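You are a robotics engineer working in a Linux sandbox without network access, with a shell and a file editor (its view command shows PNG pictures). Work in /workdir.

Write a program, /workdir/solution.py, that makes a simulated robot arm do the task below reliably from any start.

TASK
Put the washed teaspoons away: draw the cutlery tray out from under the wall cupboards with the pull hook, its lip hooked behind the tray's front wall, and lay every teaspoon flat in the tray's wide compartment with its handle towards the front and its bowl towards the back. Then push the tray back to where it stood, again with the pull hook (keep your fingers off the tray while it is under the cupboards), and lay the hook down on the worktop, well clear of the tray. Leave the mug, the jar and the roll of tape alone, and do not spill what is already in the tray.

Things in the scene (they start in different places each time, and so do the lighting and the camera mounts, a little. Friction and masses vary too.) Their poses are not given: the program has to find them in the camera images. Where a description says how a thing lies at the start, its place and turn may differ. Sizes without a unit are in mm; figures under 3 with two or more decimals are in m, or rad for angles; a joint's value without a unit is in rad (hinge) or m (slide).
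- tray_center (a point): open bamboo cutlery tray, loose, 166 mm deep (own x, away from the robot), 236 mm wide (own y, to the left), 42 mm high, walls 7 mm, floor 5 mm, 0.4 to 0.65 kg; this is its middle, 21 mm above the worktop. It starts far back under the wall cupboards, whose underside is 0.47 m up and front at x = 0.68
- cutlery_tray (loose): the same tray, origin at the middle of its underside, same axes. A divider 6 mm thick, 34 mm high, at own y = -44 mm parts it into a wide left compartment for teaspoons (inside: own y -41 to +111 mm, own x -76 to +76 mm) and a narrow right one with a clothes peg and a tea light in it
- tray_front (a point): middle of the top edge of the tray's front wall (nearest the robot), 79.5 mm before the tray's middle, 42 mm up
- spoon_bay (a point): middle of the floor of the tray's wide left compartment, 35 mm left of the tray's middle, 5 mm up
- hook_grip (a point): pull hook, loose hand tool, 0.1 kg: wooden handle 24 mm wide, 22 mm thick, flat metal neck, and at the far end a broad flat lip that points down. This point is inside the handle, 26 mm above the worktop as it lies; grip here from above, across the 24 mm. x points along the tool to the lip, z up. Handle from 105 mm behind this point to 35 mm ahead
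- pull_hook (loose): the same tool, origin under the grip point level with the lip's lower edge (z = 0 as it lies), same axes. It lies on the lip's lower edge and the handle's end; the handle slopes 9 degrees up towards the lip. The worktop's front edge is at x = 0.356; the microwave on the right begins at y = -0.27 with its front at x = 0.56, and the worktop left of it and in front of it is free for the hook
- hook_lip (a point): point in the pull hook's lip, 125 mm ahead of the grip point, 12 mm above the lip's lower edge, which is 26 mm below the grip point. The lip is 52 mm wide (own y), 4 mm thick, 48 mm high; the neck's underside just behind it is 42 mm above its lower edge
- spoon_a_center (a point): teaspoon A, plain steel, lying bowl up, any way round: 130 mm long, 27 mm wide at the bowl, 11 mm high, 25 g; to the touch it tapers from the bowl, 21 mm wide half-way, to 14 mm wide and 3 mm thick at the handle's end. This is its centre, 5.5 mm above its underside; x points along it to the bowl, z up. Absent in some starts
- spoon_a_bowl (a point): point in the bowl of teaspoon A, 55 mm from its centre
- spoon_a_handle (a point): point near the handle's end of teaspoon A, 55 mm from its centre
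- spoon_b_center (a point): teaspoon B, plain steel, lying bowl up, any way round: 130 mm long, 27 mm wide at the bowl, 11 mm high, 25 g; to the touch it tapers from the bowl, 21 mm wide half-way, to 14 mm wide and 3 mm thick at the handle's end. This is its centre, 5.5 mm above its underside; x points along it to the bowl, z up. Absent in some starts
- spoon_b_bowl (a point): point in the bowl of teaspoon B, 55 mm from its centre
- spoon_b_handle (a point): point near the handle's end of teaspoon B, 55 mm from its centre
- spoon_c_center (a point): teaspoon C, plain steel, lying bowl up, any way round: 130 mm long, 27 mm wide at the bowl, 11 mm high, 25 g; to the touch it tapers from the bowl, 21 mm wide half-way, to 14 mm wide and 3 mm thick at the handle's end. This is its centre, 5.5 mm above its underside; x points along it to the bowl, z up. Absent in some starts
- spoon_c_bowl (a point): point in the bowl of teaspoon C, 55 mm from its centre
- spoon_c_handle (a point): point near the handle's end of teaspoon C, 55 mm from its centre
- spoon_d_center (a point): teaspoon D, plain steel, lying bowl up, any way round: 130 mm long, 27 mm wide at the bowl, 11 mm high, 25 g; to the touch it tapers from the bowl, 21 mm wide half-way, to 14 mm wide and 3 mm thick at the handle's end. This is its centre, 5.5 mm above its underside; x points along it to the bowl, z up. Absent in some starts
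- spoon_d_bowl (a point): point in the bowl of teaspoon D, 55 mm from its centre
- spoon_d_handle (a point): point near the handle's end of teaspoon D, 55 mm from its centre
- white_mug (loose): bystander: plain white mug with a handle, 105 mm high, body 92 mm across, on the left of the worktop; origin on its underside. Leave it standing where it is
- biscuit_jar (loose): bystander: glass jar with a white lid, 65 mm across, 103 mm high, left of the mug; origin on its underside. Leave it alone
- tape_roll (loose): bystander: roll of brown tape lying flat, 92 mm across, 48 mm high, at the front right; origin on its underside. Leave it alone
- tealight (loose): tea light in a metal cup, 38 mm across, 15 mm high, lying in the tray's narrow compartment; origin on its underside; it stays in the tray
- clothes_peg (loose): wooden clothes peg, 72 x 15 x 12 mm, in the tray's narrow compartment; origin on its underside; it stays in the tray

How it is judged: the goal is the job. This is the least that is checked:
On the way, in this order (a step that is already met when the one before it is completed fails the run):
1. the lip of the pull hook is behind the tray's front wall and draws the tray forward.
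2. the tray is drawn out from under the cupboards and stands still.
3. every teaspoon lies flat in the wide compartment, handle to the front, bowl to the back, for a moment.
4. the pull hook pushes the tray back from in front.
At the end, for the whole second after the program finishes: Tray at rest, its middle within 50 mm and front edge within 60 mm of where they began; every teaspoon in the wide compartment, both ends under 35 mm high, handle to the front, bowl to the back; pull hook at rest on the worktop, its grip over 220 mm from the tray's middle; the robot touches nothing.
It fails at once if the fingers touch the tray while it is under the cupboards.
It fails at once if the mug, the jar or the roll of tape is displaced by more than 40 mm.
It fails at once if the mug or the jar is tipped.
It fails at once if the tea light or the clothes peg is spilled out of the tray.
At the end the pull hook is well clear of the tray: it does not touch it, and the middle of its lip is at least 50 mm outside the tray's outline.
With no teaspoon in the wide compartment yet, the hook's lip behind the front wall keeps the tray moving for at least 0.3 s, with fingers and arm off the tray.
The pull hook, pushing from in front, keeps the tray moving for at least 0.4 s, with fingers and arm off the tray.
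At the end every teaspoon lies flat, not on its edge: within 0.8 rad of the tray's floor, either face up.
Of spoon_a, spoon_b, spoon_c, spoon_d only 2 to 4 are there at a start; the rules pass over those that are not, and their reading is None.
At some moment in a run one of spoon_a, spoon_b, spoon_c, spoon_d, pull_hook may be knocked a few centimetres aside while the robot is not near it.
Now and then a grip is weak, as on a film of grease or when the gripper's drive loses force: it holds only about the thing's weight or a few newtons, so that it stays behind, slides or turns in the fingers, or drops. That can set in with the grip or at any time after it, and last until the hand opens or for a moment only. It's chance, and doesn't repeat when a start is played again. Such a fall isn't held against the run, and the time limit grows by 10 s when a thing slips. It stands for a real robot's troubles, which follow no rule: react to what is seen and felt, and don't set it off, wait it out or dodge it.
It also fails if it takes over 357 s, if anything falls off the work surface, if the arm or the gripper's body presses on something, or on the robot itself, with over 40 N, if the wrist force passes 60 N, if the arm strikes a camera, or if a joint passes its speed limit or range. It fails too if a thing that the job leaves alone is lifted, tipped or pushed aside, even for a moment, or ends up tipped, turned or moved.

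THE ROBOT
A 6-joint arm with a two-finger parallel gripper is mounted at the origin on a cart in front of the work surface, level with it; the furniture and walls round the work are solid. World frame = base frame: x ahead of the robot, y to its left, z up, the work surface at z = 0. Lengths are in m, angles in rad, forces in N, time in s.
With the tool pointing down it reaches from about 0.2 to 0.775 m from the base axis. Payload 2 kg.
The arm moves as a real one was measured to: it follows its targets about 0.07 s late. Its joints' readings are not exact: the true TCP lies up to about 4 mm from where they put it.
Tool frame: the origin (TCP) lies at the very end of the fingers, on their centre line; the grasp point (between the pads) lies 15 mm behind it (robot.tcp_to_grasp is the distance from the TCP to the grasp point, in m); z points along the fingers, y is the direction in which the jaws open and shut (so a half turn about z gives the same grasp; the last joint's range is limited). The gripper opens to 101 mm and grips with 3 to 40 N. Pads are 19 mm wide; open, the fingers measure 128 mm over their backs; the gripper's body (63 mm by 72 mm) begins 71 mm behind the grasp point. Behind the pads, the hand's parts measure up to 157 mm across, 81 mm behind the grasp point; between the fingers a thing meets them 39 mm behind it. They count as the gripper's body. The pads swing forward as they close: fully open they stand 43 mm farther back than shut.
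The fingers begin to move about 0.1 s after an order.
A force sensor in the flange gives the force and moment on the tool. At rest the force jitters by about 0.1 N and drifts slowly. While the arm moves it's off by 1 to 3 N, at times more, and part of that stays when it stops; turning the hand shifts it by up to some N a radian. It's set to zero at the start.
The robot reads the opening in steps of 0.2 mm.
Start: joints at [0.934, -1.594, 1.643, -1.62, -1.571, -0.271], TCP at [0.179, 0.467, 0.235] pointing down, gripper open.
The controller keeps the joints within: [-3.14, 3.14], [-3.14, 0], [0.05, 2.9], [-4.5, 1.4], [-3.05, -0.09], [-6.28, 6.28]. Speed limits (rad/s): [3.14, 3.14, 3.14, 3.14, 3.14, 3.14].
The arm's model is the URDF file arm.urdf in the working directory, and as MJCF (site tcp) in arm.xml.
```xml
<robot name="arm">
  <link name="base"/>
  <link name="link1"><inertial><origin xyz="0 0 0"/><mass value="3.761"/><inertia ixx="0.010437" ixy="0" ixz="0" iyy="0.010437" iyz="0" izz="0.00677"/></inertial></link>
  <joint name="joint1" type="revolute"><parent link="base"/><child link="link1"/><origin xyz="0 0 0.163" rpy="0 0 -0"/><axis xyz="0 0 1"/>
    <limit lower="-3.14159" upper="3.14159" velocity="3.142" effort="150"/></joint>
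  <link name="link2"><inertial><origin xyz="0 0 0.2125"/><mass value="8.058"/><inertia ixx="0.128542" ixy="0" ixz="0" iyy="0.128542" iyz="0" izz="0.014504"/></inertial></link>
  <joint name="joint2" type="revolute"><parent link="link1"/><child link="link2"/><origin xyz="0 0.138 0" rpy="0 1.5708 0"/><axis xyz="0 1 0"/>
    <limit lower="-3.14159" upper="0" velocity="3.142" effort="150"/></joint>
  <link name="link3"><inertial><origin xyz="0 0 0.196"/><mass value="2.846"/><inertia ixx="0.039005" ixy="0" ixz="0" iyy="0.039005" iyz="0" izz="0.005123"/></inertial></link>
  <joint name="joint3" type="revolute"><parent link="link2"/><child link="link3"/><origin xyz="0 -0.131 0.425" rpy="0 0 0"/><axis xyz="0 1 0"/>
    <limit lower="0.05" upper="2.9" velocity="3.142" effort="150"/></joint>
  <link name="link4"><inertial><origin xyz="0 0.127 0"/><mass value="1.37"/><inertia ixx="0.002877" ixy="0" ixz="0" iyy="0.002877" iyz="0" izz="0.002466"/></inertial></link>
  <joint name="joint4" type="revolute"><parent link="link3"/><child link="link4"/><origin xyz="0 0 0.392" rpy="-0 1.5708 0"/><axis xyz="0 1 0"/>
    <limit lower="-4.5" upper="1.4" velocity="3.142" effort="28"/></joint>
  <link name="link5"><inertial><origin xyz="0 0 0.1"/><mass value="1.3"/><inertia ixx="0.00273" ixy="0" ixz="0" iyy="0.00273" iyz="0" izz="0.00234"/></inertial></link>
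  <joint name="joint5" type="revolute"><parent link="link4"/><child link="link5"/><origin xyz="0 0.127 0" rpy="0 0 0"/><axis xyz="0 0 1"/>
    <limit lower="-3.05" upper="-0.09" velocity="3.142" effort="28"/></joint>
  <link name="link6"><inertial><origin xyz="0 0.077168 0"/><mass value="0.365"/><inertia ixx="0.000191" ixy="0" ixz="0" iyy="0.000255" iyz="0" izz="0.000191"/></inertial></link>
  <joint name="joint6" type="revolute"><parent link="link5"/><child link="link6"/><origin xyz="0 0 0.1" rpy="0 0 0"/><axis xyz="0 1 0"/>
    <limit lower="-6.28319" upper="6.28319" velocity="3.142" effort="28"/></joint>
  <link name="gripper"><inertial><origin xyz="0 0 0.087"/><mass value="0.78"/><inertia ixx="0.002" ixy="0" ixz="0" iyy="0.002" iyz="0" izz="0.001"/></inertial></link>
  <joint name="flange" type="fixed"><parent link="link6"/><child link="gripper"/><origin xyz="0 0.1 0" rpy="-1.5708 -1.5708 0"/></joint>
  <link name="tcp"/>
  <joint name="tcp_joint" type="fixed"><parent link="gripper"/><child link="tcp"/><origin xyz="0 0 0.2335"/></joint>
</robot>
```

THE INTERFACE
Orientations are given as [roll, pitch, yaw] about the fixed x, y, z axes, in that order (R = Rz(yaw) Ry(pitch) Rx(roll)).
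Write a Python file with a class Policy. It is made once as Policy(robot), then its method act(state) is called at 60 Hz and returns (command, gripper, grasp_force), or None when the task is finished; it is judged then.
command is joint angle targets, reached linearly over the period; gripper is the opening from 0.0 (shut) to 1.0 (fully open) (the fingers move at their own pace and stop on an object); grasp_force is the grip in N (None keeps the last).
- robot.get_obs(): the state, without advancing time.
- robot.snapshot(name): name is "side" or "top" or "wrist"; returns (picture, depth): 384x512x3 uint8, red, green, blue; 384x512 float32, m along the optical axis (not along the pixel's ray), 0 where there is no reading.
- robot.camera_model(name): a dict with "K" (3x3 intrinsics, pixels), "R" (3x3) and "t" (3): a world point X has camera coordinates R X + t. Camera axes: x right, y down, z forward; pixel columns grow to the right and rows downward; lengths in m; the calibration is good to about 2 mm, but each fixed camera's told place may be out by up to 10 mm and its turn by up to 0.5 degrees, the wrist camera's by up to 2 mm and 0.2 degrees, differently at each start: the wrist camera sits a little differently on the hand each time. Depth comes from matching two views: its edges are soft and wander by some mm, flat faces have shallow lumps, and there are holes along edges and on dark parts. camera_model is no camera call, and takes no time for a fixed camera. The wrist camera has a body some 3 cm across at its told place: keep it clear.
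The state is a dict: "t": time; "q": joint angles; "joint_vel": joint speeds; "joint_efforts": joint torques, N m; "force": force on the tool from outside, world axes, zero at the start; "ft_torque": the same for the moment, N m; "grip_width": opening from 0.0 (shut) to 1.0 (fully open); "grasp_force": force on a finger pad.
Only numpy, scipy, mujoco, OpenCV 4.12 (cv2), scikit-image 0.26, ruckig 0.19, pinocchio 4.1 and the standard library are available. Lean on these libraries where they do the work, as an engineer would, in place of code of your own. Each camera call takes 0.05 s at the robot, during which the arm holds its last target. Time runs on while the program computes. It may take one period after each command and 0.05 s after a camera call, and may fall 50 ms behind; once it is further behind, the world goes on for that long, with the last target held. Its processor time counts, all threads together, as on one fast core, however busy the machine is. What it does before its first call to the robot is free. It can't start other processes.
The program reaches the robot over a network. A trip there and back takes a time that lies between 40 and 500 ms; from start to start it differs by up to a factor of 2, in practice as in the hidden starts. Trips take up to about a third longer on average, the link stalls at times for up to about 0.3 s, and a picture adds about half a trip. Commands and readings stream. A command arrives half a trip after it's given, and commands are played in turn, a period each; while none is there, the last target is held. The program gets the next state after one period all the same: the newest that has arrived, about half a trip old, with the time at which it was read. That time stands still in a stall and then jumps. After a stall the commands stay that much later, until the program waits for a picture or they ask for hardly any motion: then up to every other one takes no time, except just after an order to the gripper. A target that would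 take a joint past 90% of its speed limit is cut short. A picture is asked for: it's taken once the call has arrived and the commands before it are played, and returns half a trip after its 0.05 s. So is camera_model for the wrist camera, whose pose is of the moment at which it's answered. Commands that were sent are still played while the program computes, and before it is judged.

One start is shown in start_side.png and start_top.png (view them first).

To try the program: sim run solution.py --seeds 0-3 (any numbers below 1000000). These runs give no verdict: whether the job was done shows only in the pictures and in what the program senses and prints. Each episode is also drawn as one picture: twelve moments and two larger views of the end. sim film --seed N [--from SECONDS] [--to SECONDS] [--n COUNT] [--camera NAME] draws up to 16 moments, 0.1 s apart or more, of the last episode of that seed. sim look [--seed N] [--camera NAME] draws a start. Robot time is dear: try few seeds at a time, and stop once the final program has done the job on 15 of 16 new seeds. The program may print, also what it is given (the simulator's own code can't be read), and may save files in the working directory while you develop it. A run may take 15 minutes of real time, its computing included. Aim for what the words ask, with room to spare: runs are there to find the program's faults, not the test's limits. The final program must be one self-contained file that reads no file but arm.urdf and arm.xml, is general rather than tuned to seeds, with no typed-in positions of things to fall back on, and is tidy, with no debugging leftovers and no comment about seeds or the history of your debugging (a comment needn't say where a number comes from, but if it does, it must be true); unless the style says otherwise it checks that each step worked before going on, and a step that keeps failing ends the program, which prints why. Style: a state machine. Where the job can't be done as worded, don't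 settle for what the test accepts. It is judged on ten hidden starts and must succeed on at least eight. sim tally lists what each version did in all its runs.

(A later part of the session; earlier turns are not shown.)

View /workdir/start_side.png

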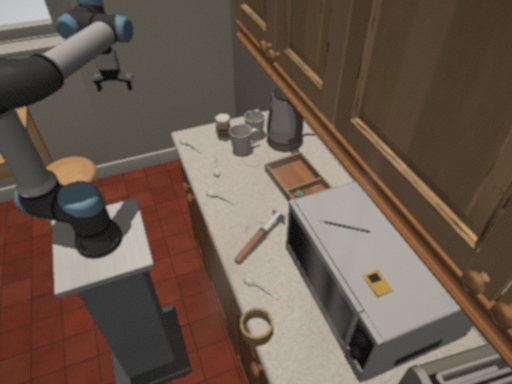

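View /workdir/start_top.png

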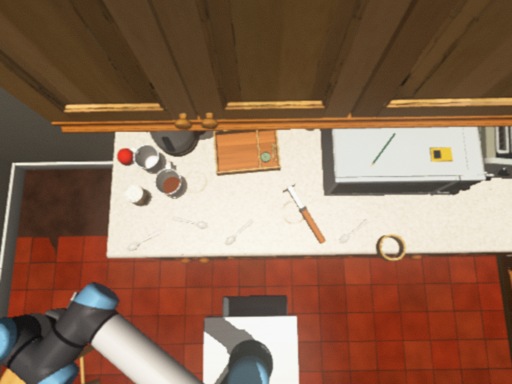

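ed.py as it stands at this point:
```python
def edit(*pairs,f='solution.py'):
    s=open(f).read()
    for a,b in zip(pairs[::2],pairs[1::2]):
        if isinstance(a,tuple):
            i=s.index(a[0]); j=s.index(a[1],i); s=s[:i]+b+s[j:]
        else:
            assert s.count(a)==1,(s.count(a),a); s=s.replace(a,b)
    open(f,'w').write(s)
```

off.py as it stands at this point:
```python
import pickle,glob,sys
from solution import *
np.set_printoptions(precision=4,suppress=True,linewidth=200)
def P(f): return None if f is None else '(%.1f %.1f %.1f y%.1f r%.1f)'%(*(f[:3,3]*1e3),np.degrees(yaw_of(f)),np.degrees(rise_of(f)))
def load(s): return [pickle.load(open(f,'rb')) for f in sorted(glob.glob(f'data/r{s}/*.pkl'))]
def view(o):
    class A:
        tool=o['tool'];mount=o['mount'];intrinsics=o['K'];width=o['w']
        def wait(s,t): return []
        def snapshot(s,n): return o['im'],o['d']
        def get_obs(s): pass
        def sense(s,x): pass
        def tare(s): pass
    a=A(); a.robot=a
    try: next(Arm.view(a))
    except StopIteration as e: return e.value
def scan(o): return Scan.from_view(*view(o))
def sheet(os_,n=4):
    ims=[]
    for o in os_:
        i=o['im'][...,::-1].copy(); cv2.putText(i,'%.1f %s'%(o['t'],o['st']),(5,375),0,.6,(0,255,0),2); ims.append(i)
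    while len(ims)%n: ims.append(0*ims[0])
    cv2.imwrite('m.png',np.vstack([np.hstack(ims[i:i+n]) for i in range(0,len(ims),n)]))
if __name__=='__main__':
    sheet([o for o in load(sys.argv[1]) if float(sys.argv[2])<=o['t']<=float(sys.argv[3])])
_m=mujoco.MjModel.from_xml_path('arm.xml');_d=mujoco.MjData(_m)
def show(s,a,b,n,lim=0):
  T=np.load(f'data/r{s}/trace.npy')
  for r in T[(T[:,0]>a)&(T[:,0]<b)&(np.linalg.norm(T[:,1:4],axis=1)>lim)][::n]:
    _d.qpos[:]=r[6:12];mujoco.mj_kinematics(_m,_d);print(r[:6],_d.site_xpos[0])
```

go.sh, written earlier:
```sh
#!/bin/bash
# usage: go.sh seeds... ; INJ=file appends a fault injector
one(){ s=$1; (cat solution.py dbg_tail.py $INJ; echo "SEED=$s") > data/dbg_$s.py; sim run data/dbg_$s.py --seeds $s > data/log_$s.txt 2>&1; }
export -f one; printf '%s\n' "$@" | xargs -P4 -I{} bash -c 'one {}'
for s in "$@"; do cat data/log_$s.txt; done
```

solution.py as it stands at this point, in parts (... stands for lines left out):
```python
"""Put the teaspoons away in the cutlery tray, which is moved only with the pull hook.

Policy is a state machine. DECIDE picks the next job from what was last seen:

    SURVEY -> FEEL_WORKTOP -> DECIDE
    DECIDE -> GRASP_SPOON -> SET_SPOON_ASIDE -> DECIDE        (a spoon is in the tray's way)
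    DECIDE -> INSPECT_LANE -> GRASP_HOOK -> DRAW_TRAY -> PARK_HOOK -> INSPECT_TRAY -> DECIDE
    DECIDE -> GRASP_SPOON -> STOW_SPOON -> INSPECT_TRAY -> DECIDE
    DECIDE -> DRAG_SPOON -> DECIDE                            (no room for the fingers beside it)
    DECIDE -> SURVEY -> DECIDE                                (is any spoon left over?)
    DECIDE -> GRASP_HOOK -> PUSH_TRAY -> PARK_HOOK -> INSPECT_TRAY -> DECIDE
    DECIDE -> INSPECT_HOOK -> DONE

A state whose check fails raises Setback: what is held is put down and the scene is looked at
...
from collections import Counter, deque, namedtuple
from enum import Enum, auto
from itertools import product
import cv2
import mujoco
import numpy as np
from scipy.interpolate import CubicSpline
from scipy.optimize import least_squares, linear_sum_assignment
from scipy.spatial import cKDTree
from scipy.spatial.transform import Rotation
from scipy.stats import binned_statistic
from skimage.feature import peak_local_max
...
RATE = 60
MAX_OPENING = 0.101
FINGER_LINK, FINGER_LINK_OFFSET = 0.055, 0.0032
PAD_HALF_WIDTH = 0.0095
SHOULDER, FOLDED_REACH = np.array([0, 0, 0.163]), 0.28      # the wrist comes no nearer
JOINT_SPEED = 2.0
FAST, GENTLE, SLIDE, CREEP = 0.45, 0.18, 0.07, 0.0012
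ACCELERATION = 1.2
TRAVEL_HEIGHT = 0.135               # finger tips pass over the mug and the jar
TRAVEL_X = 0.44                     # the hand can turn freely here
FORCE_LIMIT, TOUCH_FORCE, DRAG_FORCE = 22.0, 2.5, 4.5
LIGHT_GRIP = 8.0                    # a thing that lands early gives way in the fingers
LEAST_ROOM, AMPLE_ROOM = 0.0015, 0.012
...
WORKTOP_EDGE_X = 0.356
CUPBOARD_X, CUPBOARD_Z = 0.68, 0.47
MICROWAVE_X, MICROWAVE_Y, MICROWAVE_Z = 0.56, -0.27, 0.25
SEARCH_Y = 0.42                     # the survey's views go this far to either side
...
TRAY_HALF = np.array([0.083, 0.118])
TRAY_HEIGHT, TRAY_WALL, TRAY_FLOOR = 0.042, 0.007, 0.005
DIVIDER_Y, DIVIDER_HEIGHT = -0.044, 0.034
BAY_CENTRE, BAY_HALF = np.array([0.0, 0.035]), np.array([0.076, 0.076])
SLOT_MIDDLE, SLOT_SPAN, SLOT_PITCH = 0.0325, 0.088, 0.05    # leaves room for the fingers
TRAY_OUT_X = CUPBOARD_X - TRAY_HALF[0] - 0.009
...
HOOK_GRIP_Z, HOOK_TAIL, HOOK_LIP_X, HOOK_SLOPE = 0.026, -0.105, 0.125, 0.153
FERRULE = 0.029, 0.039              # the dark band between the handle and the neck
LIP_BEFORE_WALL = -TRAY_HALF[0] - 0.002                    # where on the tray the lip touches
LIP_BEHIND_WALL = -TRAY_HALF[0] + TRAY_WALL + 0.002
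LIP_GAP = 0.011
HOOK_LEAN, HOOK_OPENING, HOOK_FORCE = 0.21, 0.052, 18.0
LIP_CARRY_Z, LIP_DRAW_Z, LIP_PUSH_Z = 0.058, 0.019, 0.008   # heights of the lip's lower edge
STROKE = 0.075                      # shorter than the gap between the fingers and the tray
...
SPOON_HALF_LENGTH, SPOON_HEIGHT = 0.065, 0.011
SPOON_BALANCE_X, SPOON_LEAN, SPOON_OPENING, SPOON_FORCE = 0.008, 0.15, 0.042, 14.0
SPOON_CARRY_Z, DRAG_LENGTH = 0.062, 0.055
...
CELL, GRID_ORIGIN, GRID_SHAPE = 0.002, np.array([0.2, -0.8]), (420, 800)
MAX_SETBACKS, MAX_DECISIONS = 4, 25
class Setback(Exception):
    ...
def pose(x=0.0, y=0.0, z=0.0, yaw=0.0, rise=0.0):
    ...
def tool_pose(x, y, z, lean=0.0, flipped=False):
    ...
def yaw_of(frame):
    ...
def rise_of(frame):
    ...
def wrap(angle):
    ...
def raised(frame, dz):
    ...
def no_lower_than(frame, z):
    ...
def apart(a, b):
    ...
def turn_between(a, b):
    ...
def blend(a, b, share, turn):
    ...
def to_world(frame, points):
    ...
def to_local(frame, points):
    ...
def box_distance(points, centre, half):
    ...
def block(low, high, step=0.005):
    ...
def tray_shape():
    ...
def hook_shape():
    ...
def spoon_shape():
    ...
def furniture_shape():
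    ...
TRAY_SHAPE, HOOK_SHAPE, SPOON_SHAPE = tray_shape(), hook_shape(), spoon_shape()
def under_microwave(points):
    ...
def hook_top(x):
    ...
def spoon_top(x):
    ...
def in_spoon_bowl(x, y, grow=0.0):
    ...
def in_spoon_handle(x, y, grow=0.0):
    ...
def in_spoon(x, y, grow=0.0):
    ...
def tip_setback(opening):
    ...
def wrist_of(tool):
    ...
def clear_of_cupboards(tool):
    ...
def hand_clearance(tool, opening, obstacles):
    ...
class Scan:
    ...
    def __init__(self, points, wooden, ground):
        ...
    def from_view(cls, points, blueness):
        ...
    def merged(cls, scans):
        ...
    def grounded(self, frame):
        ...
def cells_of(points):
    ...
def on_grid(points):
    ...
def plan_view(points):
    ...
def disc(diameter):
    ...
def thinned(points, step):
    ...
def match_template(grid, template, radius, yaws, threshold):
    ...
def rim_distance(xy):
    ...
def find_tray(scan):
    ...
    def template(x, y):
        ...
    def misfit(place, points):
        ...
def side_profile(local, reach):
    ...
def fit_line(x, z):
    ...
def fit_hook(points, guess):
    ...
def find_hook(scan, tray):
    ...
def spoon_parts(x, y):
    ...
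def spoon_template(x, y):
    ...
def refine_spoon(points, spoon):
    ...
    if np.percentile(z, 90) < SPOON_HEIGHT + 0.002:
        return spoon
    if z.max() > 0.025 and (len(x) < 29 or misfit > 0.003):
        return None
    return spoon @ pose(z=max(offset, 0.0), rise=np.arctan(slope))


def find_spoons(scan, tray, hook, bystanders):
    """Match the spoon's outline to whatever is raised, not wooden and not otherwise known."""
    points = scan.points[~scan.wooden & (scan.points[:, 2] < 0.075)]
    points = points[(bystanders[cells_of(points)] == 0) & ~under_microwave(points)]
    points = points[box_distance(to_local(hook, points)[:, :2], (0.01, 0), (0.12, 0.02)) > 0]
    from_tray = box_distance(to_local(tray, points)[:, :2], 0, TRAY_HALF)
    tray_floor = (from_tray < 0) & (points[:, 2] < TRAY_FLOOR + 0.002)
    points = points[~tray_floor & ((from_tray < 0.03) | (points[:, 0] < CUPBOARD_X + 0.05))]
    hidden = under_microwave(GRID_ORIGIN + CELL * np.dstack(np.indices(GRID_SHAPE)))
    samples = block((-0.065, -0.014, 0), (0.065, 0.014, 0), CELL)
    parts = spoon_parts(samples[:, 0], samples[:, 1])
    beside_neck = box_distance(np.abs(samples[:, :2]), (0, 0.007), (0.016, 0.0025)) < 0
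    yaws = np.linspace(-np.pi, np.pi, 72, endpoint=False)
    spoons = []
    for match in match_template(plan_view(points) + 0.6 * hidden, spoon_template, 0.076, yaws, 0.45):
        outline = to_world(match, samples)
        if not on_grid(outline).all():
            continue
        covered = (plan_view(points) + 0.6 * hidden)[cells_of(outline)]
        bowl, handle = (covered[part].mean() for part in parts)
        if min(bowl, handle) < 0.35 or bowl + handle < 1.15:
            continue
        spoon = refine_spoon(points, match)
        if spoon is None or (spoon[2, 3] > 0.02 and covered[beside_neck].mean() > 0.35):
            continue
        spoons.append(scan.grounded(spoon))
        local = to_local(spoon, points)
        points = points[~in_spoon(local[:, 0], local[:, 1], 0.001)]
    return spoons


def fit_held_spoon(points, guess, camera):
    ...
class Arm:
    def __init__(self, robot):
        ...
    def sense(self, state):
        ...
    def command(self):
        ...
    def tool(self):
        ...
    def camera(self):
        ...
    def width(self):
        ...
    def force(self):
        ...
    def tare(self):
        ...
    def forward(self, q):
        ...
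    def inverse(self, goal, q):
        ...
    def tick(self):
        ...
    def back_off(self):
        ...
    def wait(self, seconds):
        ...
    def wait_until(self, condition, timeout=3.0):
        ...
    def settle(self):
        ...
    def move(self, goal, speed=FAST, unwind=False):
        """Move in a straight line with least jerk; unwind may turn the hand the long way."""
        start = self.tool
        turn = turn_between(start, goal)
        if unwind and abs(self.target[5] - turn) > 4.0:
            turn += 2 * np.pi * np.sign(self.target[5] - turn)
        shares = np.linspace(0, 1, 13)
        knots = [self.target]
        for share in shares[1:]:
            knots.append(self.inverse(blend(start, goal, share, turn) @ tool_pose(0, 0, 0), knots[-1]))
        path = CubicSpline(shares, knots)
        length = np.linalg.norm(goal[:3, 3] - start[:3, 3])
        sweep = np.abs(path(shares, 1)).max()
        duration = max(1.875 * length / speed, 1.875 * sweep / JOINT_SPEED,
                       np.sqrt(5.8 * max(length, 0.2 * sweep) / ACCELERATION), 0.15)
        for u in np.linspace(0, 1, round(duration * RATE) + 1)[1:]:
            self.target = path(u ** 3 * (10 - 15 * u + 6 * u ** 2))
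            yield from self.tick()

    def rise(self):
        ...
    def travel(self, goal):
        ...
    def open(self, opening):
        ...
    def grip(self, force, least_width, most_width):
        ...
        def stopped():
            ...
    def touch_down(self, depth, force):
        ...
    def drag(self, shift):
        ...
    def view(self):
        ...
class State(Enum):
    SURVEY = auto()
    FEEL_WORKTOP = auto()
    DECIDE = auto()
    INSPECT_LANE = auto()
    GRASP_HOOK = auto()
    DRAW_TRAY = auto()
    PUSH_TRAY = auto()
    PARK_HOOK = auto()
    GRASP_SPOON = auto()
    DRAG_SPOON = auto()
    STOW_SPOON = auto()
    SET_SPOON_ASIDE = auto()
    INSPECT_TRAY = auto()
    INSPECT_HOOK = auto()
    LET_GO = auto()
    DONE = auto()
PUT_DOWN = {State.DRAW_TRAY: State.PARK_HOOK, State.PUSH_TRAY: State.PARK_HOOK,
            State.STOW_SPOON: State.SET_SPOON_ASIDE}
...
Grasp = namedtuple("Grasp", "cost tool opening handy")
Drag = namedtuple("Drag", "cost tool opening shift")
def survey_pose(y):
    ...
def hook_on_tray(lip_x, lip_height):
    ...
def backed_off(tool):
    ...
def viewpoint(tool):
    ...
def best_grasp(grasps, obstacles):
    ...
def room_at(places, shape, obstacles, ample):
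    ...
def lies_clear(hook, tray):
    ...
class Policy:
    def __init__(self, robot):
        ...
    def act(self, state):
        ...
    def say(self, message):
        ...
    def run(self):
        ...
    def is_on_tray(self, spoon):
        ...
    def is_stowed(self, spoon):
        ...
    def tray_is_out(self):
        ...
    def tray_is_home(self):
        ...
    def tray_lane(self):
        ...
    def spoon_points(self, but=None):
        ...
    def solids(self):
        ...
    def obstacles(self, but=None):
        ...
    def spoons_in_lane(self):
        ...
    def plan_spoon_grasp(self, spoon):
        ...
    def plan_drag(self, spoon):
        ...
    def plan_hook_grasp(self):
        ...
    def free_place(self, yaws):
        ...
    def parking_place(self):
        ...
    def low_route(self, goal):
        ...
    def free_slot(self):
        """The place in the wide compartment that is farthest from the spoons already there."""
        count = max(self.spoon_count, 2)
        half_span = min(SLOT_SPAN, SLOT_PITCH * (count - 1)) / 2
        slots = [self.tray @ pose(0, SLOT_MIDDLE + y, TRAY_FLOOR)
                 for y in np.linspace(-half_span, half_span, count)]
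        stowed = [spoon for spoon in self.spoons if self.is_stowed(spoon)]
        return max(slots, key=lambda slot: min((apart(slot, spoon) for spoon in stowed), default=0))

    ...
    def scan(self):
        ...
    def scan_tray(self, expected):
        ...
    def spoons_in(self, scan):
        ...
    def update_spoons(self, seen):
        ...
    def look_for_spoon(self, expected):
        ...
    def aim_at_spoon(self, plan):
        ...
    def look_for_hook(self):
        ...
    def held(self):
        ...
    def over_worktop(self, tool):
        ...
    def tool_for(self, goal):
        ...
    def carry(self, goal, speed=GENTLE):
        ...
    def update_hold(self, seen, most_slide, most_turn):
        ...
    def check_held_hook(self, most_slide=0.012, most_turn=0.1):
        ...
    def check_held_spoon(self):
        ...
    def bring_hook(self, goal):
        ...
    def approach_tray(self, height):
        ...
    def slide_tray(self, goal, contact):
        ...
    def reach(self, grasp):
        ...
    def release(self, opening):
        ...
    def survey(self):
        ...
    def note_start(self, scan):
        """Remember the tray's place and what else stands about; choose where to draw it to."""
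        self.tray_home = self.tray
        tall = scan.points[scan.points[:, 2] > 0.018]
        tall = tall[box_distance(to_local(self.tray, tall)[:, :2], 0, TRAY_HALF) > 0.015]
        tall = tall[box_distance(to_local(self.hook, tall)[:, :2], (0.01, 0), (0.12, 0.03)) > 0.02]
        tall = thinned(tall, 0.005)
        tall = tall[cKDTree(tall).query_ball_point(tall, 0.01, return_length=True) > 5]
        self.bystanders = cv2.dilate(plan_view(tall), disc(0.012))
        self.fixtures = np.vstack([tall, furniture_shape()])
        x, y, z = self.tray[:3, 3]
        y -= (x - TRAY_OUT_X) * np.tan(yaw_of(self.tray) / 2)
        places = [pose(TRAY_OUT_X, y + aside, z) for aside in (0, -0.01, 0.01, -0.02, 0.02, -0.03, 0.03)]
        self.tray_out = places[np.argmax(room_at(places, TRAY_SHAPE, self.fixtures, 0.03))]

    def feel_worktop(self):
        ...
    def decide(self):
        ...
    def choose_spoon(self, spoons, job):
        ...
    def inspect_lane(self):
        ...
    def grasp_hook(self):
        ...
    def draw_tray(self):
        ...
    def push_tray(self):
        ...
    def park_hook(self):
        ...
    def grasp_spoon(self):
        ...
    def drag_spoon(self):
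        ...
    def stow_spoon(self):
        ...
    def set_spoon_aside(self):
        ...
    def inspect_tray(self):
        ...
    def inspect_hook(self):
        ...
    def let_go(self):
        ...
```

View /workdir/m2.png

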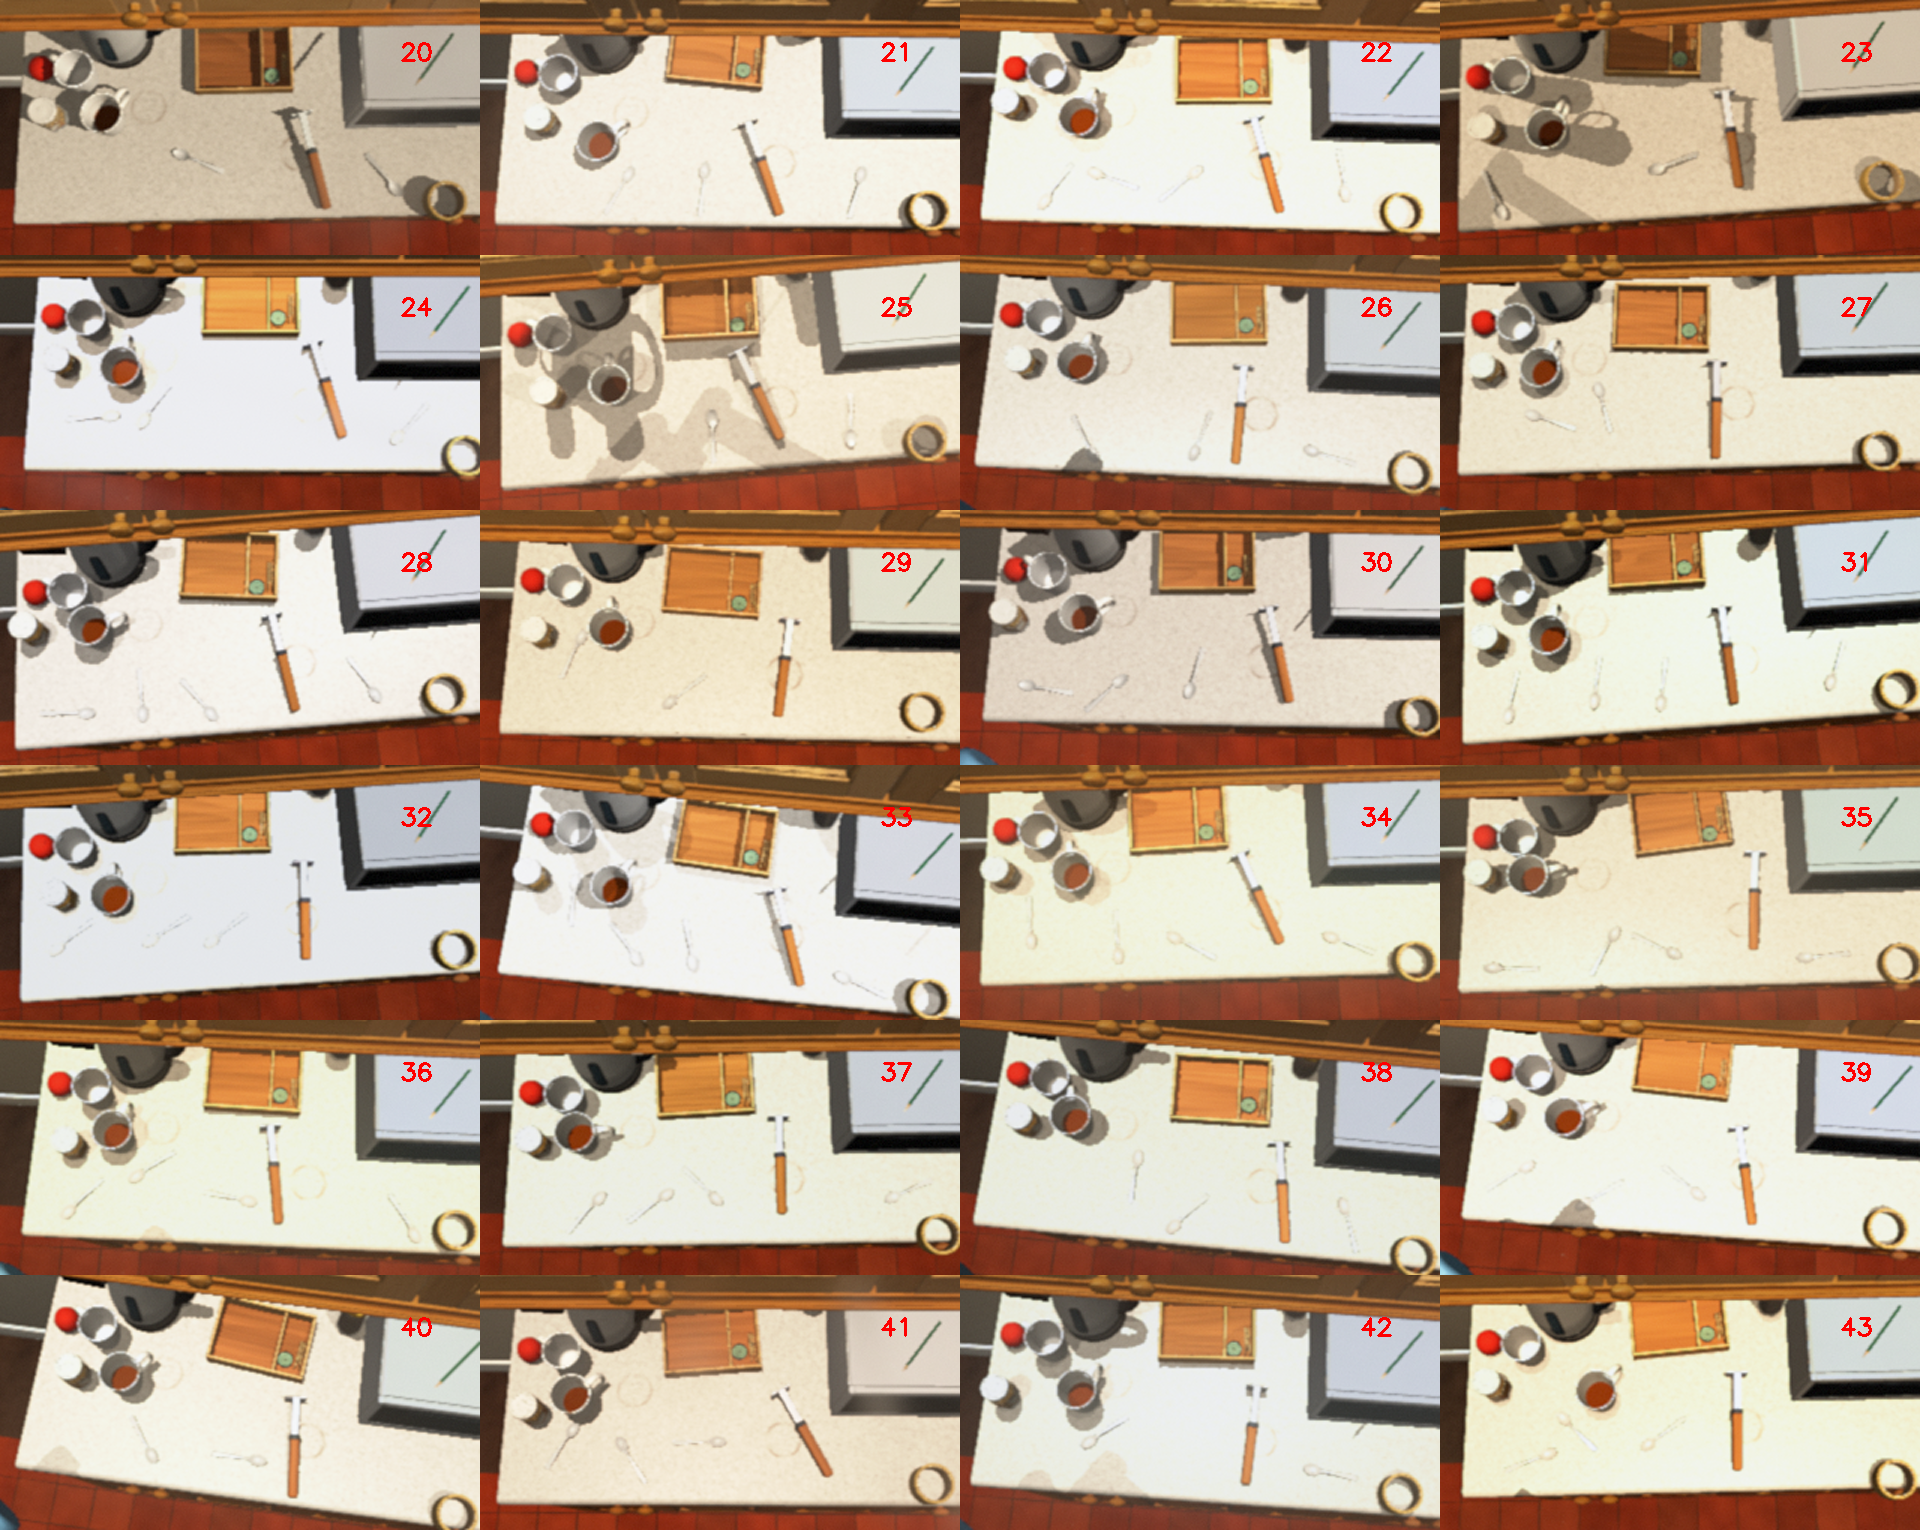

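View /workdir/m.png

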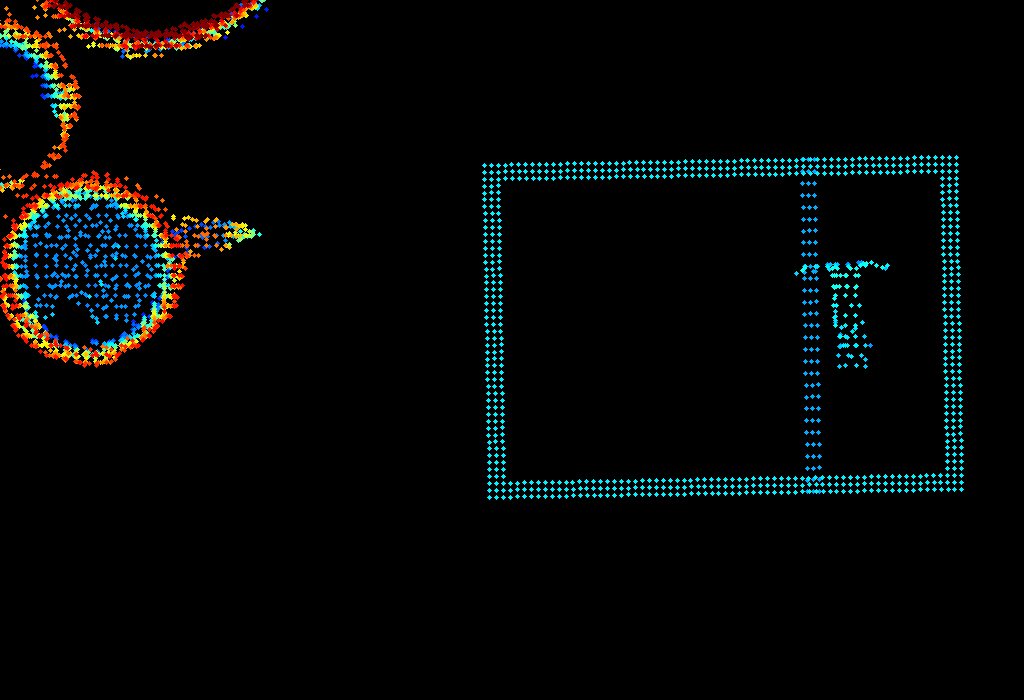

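```bash
cd /workdir; python - <<'E'
from ed import edit
edit(
"""        tall = tall[box_distance(to_local(self.hook, tall)[:, :2], (0.01, 0), (0.12, 0.03)) > 0.02]
        tall = thinned(tall, 0.005)
""","""        # The margin is wide because the hook may have been knocked between two views.
        near_hook = box_distance(to_local(self.hook, tall)[:, :2], (0.01, 0), (0.12, 0.03)) < 0.11
        tall = thinned(tall[~near_hook | (tall[:, 2] > 0.058)], 0.005)
""",
"count = max(self.spoon_count, 2)","count = np.clip(self.spoon_count, 2, 4)",
"""        spoons.append(scan.grounded(spoon))
""","""        if crosses_wall(spoon, tray):
            continue
        spoons.append(scan.grounded(spoon))
""",
"def find_spoons(",'''def crosses_wall(spoon, tray):
    """Whether a supposed spoon would pass through one of the tray's walls."""
    spine = to_local(tray, to_world(spoon, block((-0.045, 0, 0.005), (0.045, 0, 0.005), CELL)))
    spine = spine[spine[:, 2] < 0.022, :2]
    in_divider = box_distance(spine, (0, DIVIDER_Y), (TRAY_HALF[0], CELL)) < 0
    return np.any(in_divider | (np.abs(rim_distance(spine)) < CELL))


def find_spoons(''',
"""            knots.append(self.inverse(blend(start, goal, share, turn) @ tool_pose(0, 0, 0), knots[-1]))
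""","""            tool = blend(start, goal, share, turn) @ tool_pose(0, 0, 0)
            if wrist_of(tool)[0] > CUPBOARD_X - 0.07:
                raise Setback("the wrist would come too near the cupboards")
            knots.append(self.inverse(tool, knots[-1]))
""")
from off import *
for s in (2,3,4,5,6,7,8,9,10,11,12,13,15,16,17):
  o=[o for o in load(s) if o['st']=='INSPECT_TRAY'][-2]; p,b=view(o); l=to_local(o['tray'],p)
  w=np.median(b[(abs(l[:,2])<.002)]); rim=(abs(rim_distance(l[:,:2]))<.002)&(l[:,2]>.039); sp=(box_distance(l[:,:2],BAY_CENTRE,BAY_HALF)<-.015)&(l[:,2]>.012)
  print(s,round(w,2),np.percentile(b[rim]/w,[50,90]),np.percentile(b[sp]/w,[10,50]),np.percentile(b[sp],[10,50]))
E
./go.sh 20 23 29 33
```

```text
2 0.85 [0.6093 0.6188] [1.0419 1.057 ] [0.8882 0.901 ]
3 0.86 [0.6425 0.6867] [1.0206 1.0899] [0.8801 0.9399]
4 0.99 [0.6047 0.6275] [0.9462 1.0607] [0.9355 1.0486]
5 0.96 [0.5818 0.6585] [0.8998 1.0908] [0.8683 1.0526]
6 0.98 [0.6443 0.6819] [0.9426 1.0687] [0.9245 1.0482]
7 0.89 [0.6043 0.6446] [1.0159 1.1036] [0.9017 0.9796]
8 0.92 [0.6053 0.6393] [0.9163 1.1244] [0.8436 1.0352]
9 0.9 [0.6162 0.6455] [0.9811 1.0621] [0.8846 0.9577]
10 0.81 [0.6127 0.6527] [1.0206 1.0582] [0.8286 0.8591]
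11 0.85 [0.6151 0.6462] [1.0014 1.0555] [0.8543 0.9005]
12 0.91 [0.6179 0.6339] [1.0014 1.0894] [0.9065 0.9861]
13 0.88 [0.6149 0.65  ] [1.0137 1.0607] [0.8911 0.9324]
15 0.99 [0.5964 0.6218] [0.8815 1.046 ] [0.8764 1.04  ]
16 0.93 [0.5966 0.6441] [0.9531 1.0476] [0.8895 0.9778]
17 0.79 [0.6473 0.6873] [1.0373 1.0537] [0.8233 0.8363]
seed 20: ran (157.95 s, 4.78 s of it while the program computed)
  peaks (forces smoothed over 0.04 s; joint_speed as a share of its limit): {'wrist_N': 7.33, 'joint_speed': 0.63}
  printed:
     18.6 s  SURVEY F5 tray (739.0 -32.3 3.8 y-0.2 r0.0) hook (473.8 -195.3 30.7 y13.1 r-0.1) spoons (492.0 81.1 3.1 y66.5 r0.0) (451.1 -362.0 3.0 y-143.1 r0.0) 
     33.9 s  FEEL_WORKTOP F7 2.2 
     39.7 s  GRASP_SPOON F5 w=21.5 f=12.7 (8.0 -0.0 0.9 y-0.0 r8.6) 
     45.4 s  SET_SPOON_ASIDE F5  
     47.2 s  INSPECT_LANE F4  
     51.4 s  GRASP_HOOK F3 w=23.7 f=16.5 (4.2 -0.0 -19.6 y0.0 r12.0) 
     63.6 s  DRAW_TRAY F2  [2.5 0.2 r-0.2] [-0.5 -0.1 r-0.0] [-0.5 -0.1 r0.0] [-0.5 -0.1 r-0.0] [-0.5 -0.1 r0.0] [2.5 0.4 r-0.0]
     67.2 s  PARK_HOOK failed: it slipped out of the fingers
     68.3 s  LET_GO F2  [-0.5 -0.1 r-0.0]
     83.5 s  SURVEY F5 tray (589.6 -32.0 1.6 y-0.0 r0.0) hook (467.4 -204.3 28.7 y0.6 r-0.2) spoons (426.3 122.6 1.5 y67.0 r0.0) (452.3 -361.7 0.8 y-143.2 r0.0) 
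     88.9 s  GRASP_SPOON F5 w=21.5 f=12.8 (8.0 0.0 0.9 y0.0 r8.6) 
     95.3 s  STOW_SPOON F6  [-1.1 -0.5 r0.7] [-0.2 -0.1 r0.1]
     98.1 s  INSPECT_TRAY F3 tray (589.7 -31.8 1.7 y-0.1 r0.0) in: (0.9 8.1 4.9 y0.4 r-0.1) n=2 
    104.5 s  GRASP_SPOON F8 w=21.5 f=12.8 (8.0 -0.0 0.9 y-0.0 r8.6) 
    112.3 s  STOW_SPOON F9  [-1.0 -0.4 r0.8] [0.1 0.1 r0.1]
    115.2 s  INSPECT_TRAY F2 tray (589.8 -31.9 1.6 y0.1 r0.0) in: (0.6 8.0 5.1 y0.3 r-0.1) (1.7 58.2 5.1 y0.2 r0.1) n=2 
    130.7 s  SURVEY F4 tray (589.5 -32.0 1.6 y-0.0 r0.0) hook (465.2 -204.2 28.5 y0.5 r-0.2) spoons (589.2 -23.8 6.4 y1.0 r-0.0) (590.1 26.1 6.6 y0.9 r-0.1) 
    135.5 s  GRASP_HOOK F3 w=23.7 f=16.2 (4.2 0.0 -19.6 y-0.0 r12.0) 
    145.7 s  PUSH_TRAY F3  [2.5 0.2 r-0.1] [-0.5 0.1 r-0.1] [-0.5 -0.2 r0.1] [-0.5 -0.0 r-0.0]
    151.6 s  PARK_HOOK F2 (473.8 -205.0 28.5 y0.1 r-0.1) [-0.5 -0.1 r0.0]
    154.2 s  INSPECT_TRAY F3 tray (738.1 -32.4 1.9 y-0.0 r0.0) in: (2.6 58.5 5.1 y0.2 r-0.2) (2.0 8.3 4.9 y0.3 r-0.3) n=2 
    156.5 s  finished: 2 of 2 spoons seen in the tray, which is 1 mm from where it stood
    156.5 s  INSPECT_HOOK F3  
seed 20 drawn, picture: /workdir/pics/film_42_20.png
1 run
seed 23: ran (161.61 s, 4.62 s of it while the program computed)
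  peaks (forces smoothed over 0.04 s; joint_speed as a share of its limit): {'wrist_N': 6.54, 'joint_speed': 0.6}
  printed:
     18.3 s  SURVEY F6 tray (781.2 26.7 3.0 y-5.9 r0.0) hook (516.0 -147.6 29.6 y3.9 r-0.2) spoons (435.1 428.0 3.5 y-157.8 r0.0) (482.9 -2.6 2.4 y108.0 r0.0) 
     32.7 s  FEEL_WORKTOP F7 1.9 
     38.0 s  GRASP_SPOON F8 w=21.5 f=12.5 (8.0 0.0 0.9 y0.0 r8.6) 
     44.1 s  SET_SPOON_ASIDE F5  
     46.4 s  INSPECT_LANE F7  
     51.7 s  GRASP_HOOK F3 w=23.7 f=16.5 (4.2 0.0 -19.6 y0.0 r12.0) 
     66.0 s  DRAW_TRAY F3  [-0.5 0.7 r-0.2] [-0.5 -0.1 r0.1] [-0.5 -0.0 r-0.1] [2.5 -2.0 r-4.7] [-0.5 0.1 r-0.2] [-0.5 -0.1 r0.0]
     73.6 s  PARK_HOOK F4 (473.5 -180.6 28.4 y-0.2 r-0.2) [-0.5 -0.1 r0.0]
     75.9 s  INSPECT_TRAY F2 tray (587.5 36.6 1.3 y-0.0 r0.0) in:  n=2 
     81.4 s  GRASP_SPOON F8 w=21.5 f=12.4 (8.0 -0.0 0.9 y-0.0 r8.6) 
     88.2 s  STOW_SPOON F8  [0.4 0.2 r0.5] [0.0 -0.0 r0.1]
     90.8 s  INSPECT_TRAY F3 tray (587.6 36.4 1.2 y0.0 r0.0) in: (0.5 7.3 5.1 y-0.4 r-0.1) n=2 
     99.3 s  GRASP_SPOON F9 w=21.5 f=12.6 (8.0 0.0 0.9 y0.0 r8.6) 
    108.4 s  STOW_SPOON F11  [-1.0 0.1 r0.5] [0.5 0.1 r-0.0]
    111.1 s  INSPECT_TRAY F2 tray (587.8 36.4 1.3 y-0.0 r0.0) in: (0.5 7.4 5.1 y-0.3 r-0.3) (0.2 57.7 5.2 y-0.3 r-0.2) n=2 
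    129.9 s  SURVEY F3 tray (587.7 36.4 1.3 y-0.0 r0.0) hook (472.2 -179.6 28.0 y0.6 r-0.1) spoons (587.7 43.8 6.0 y0.7 r-0.1) (588.5 94.1 6.2 y0.5 r-0.2) 
    134.7 s  GRASP_HOOK F3 w=23.7 f=16.5 (4.2 0.0 -19.6 y0.0 r12.0) 
    147.1 s  PUSH_TRAY F4  [-0.5 0.7 r-0.1] [-0.5 0.0 r0.0] [-0.5 -0.1 r0.0] [-0.5 -0.1 r-0.0] [2.5 0.4 r-0.0]
    153.7 s  PARK_HOOK F6 (471.6 -180.7 28.1 y-0.0 r-0.1) [-0.5 -0.1 r-0.0]
    157.1 s  INSPECT_TRAY F2 tray (782.0 26.6 1.5 y-5.6 r0.0) in: (2.7 57.6 5.3 y-0.0 r-0.2) (1.6 7.5 5.2 y-0.1 r-0.3) n=2 
    160.2 s  finished: 2 of 2 spoons seen in the tray, which is 1 mm from where it stood
    160.2 s  INSPECT_HOOK F2  
seed 23 drawn, picture: /workdir/pics/film_39_23.png
1 run
seed 29: ran (155.28 s, 5.11 s of it while the program computed)
  peaks (forces smoothed over 0.04 s; joint_speed as a share of its limit): {'wrist_N': 19.88, 'joint_speed': 0.6}
  printed:
     18.4 s  SURVEY F7 tray (726.9 18.0 3.7 y-3.7 r0.0) hook (506.5 -153.7 29.9 y-6.9 r-0.1) spoons (460.1 79.3 3.3 y129.2 r0.0) (545.9 350.8 4.0 y-22.7 r0.0) 
     33.1 s  FEEL_WORKTOP F8 2.4 
     40.0 s  GRASP_SPOON F9 w=21.5 f=12.7 (8.0 0.0 0.9 y0.0 r8.6) 
     46.2 s  SET_SPOON_ASIDE F5  
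     48.5 s  INSPECT_LANE F7  
     52.6 s  GRASP_HOOK F3 w=23.7 f=16.2 (4.2 0.0 -19.6 y0.0 r12.0) 
     65.4 s  DRAW_TRAY F3  [-0.5 -0.1 r0.1] [-0.5 -0.0 r-0.0] [2.5 0.4 r0.0] [-0.5 -0.1 r-0.0] [-0.5 -0.0 r-0.1]
     73.0 s  PARK_HOOK F21 (474.3 -180.6 28.4 y0.2 r-0.2) [-0.5 -0.2 r0.1]
     75.4 s  INSPECT_TRAY F3 tray (588.3 22.8 1.5 y-0.0 r0.0) in:  n=2 
     81.0 s  GRASP_SPOON F8 w=21.5 f=12.6 (8.0 0.0 0.9 y0.0 r8.6) 
     87.8 s  STOW_SPOON F8  [-1.8 -0.5 r1.3] [0.2 -0.0 r-0.0]
     90.5 s  INSPECT_TRAY F3 tray (588.4 22.6 1.5 y0.0 r0.0) in: (1.1 8.1 5.1 y0.1 r-0.2) n=2 
     96.7 s  GRASP_SPOON F7 w=16.7 f=12.7 (-18.0 -0.0 3.2 y0.0 r22.9) 
    103.7 s  STOW_SPOON F4  [0.2 -1.2 r-1.2] [-1.7 0.1 r0.4]
    106.5 s  INSPECT_TRAY F2 tray (588.5 22.9 1.5 y-0.0 r0.0) in: (1.0 7.7 4.9 y0.3 r-0.1) (0.9 57.7 5.2 y0.6 r0.1) n=2 
    125.8 s  SURVEY F4 tray (588.4 22.7 1.6 y-0.0 r0.0) hook (473.9 -179.5 27.8 y0.8 r-0.1) spoons (589.1 80.9 6.6 y0.9 r-0.0) (588.7 30.7 6.2 y0.6 r-0.1) 
    130.7 s  GRASP_HOOK F2 w=23.7 f=16.2 (4.2 0.0 -19.6 y0.0 r12.0) 
    141.1 s  PUSH_TRAY F3  [-0.5 -0.1 r0.1] [-0.5 -0.0 r0.0] [-0.5 -0.1 r0.0] [-0.5 -0.1 r0.1]
    147.4 s  PARK_HOOK F4 (471.0 -179.5 28.2 y-0.0 r-0.1) [2.5 0.4 r-0.1]
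    150.9 s  INSPECT_TRAY F4 tray (727.5 17.6 1.7 y-3.6 r0.0) in: (2.8 58.4 5.3 y0.5 r-0.1) (2.3 8.3 5.0 y0.2 r-0.2) n=2 
    153.8 s  finished: 2 of 2 spoons seen in the tray, which is 1 mm from where it stood
    153.8 s  INSPECT_HOOK F3  
seed 29 drawn, picture: /workdir/pics/film_40_29.png
1 run
seed 33: ran (187.92 s, 6.12 s of it while the program computed)
  peaks (forces smoothed over 0.04 s; joint_speed as a share of its limit): {'wrist_N': 5.08, 'joint_speed': 0.62}
  printed:
     17.9 s  SURVEY F5 tray (735.1 5.3 3.9 y-4.0 r0.0) hook (493.6 -167.6 30.0 y18.8 r-0.1) spoons (411.8 -341.1 3.5 y71.4 r0.0) (466.9 66.4 2.2 y-163.3 r0.0) (454.0 216.5 2.4 y-138.4 r0.0) (550.4 358.6 3.8 y1.5 r0.0) 
     30.4 s  FEEL_WORKTOP F7 0.9 
     37.8 s  GRASP_SPOON F7 w=21.9 f=12.3 (8.0 -0.0 0.9 y0.0 r8.6) 
     44.1 s  SET_SPOON_ASIDE F5  
     46.9 s  INSPECT_LANE F3  
     51.1 s  GRASP_HOOK F3 w=23.7 f=16.4 (4.2 0.0 -19.6 y-0.0 r12.0) 
     62.6 s  DRAW_TRAY F3  [-0.5 -0.3 r0.2] [-0.5 -0.1 r-0.0] [-0.5 -0.1 r0.0] [-0.5 0.0 r-0.1] [1.0 0.1 r0.1]
     70.0 s  PARK_HOOK F3 (473.4 -185.0 28.9 y0.0 r-0.1) [-0.5 -0.1 r-0.0]
     72.3 s  INSPECT_TRAY F3 tray (590.3 10.7 2.1 y-0.1 r0.0) in:  n=4 
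     78.5 s  GRASP_SPOON F6 w=21.9 f=12.4 (8.0 0.0 0.9 y0.0 r8.6) 
     85.6 s  STOW_SPOON F4  [-1.9 -0.6 r0.7] [-0.1 -0.1 r0.0]
     88.2 s  INSPECT_TRAY F3 tray (590.2 10.8 2.1 y-0.0 r0.0) in: (1.0 -11.2 4.9 y-0.9 r-0.1) n=4 
     96.0 s  GRASP_SPOON F5 w=21.9 f=12.3 (8.0 0.0 0.9 y0.0 r8.6) 
    104.2 s  STOW_SPOON F4  [-2.5 -0.6 r0.9] [0.1 -0.1 r-0.3]
    106.9 s  INSPECT_TRAY F2 tray (590.3 10.7 2.1 y-0.1 r0.0) in: (1.8 -11.3 4.7 y-0.7 r-0.1) (2.3 77.3 5.4 y-0.4 r0.1) n=4 
    114.3 s  GRASP_SPOON F4 w=21.7 f=12.6 (8.0 -0.0 0.9 y0.0 r8.6) 
    120.9 s  STOW_SPOON F3  [-1.6 -0.6 r0.8] [3.5 -1.3 r0.6]
    123.6 s  INSPECT_TRAY F2 tray (590.3 10.7 2.1 y-0.1 r0.0) in: (1.0 -11.1 4.8 y-0.5 r-0.0) (1.6 45.6 5.2 y0.3 r-0.1) (3.0 77.4 5.3 y-0.2 r0.0) n=4 
    130.1 s  GRASP_SPOON F7 w=21.9 f=12.2 (8.0 0.0 0.9 y-0.0 r8.6) 
    137.5 s  STOW_SPOON F5  [-1.9 -0.7 r1.0] [0.6 0.1 r0.1]
    140.1 s  INSPECT_TRAY F3 tray (590.1 10.6 2.1 y-0.2 r0.0) in: (2.3 77.4 5.1 y-0.2 r-0.0) (2.1 -10.9 4.8 y-0.3 r-0.2) (1.8 45.0 5.1 y-0.8 r0.1) (1.0 17.9 5.0 y0.0 r-0.0) n=4 
    159.2 s  SURVEY F6 tray (590.4 10.7 2.2 y-0.2 r0.0) hook (472.8 -183.9 29.0 y0.6 r-0.1) spoons (591.5 88.2 7.3 y0.1 r-0.1) (590.5 -0.5 6.8 y0.6 r0.1) (590.8 55.7 7.1 y-0.5 r0.1) (590.7 28.3 7.0 y0.9 r0.1) 
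    164.0 s  GRASP_HOOK F4 w=23.7 f=16.1 (4.2 -0.0 -19.6 y-0.0 r12.0) 
    174.4 s  PUSH_TRAY F4  [-0.5 -0.4 r0.1] [2.5 0.4 r-0.0] [-0.5 -0.1 r0.1] [-0.5 -0.0 r0.0]
    180.5 s  PARK_HOOK F4 (473.2 -185.0 28.9 y0.1 r-0.2) [-0.5 -0.1 r-0.1]
    183.7 s  INSPECT_TRAY F3 tray (734.2 5.2 3.0 y-3.8 r0.0) in: (2.5 -10.7 4.8 y-0.4 r-0.2) (3.8 77.6 5.4 y-0.3 r-0.2) (3.4 45.1 5.5 y-0.9 r-0.3) (2.6 18.2 5.0 y0.2 r-0.1) n=4 
    186.5 s  finished: 4 of 4 spoons seen in the tray, which is 1 mm from where it stood
    186.5 s  INSPECT_HOOK F3  
seed 33 drawn, picture: /workdir/pics/film_41_33.png
1 run
```

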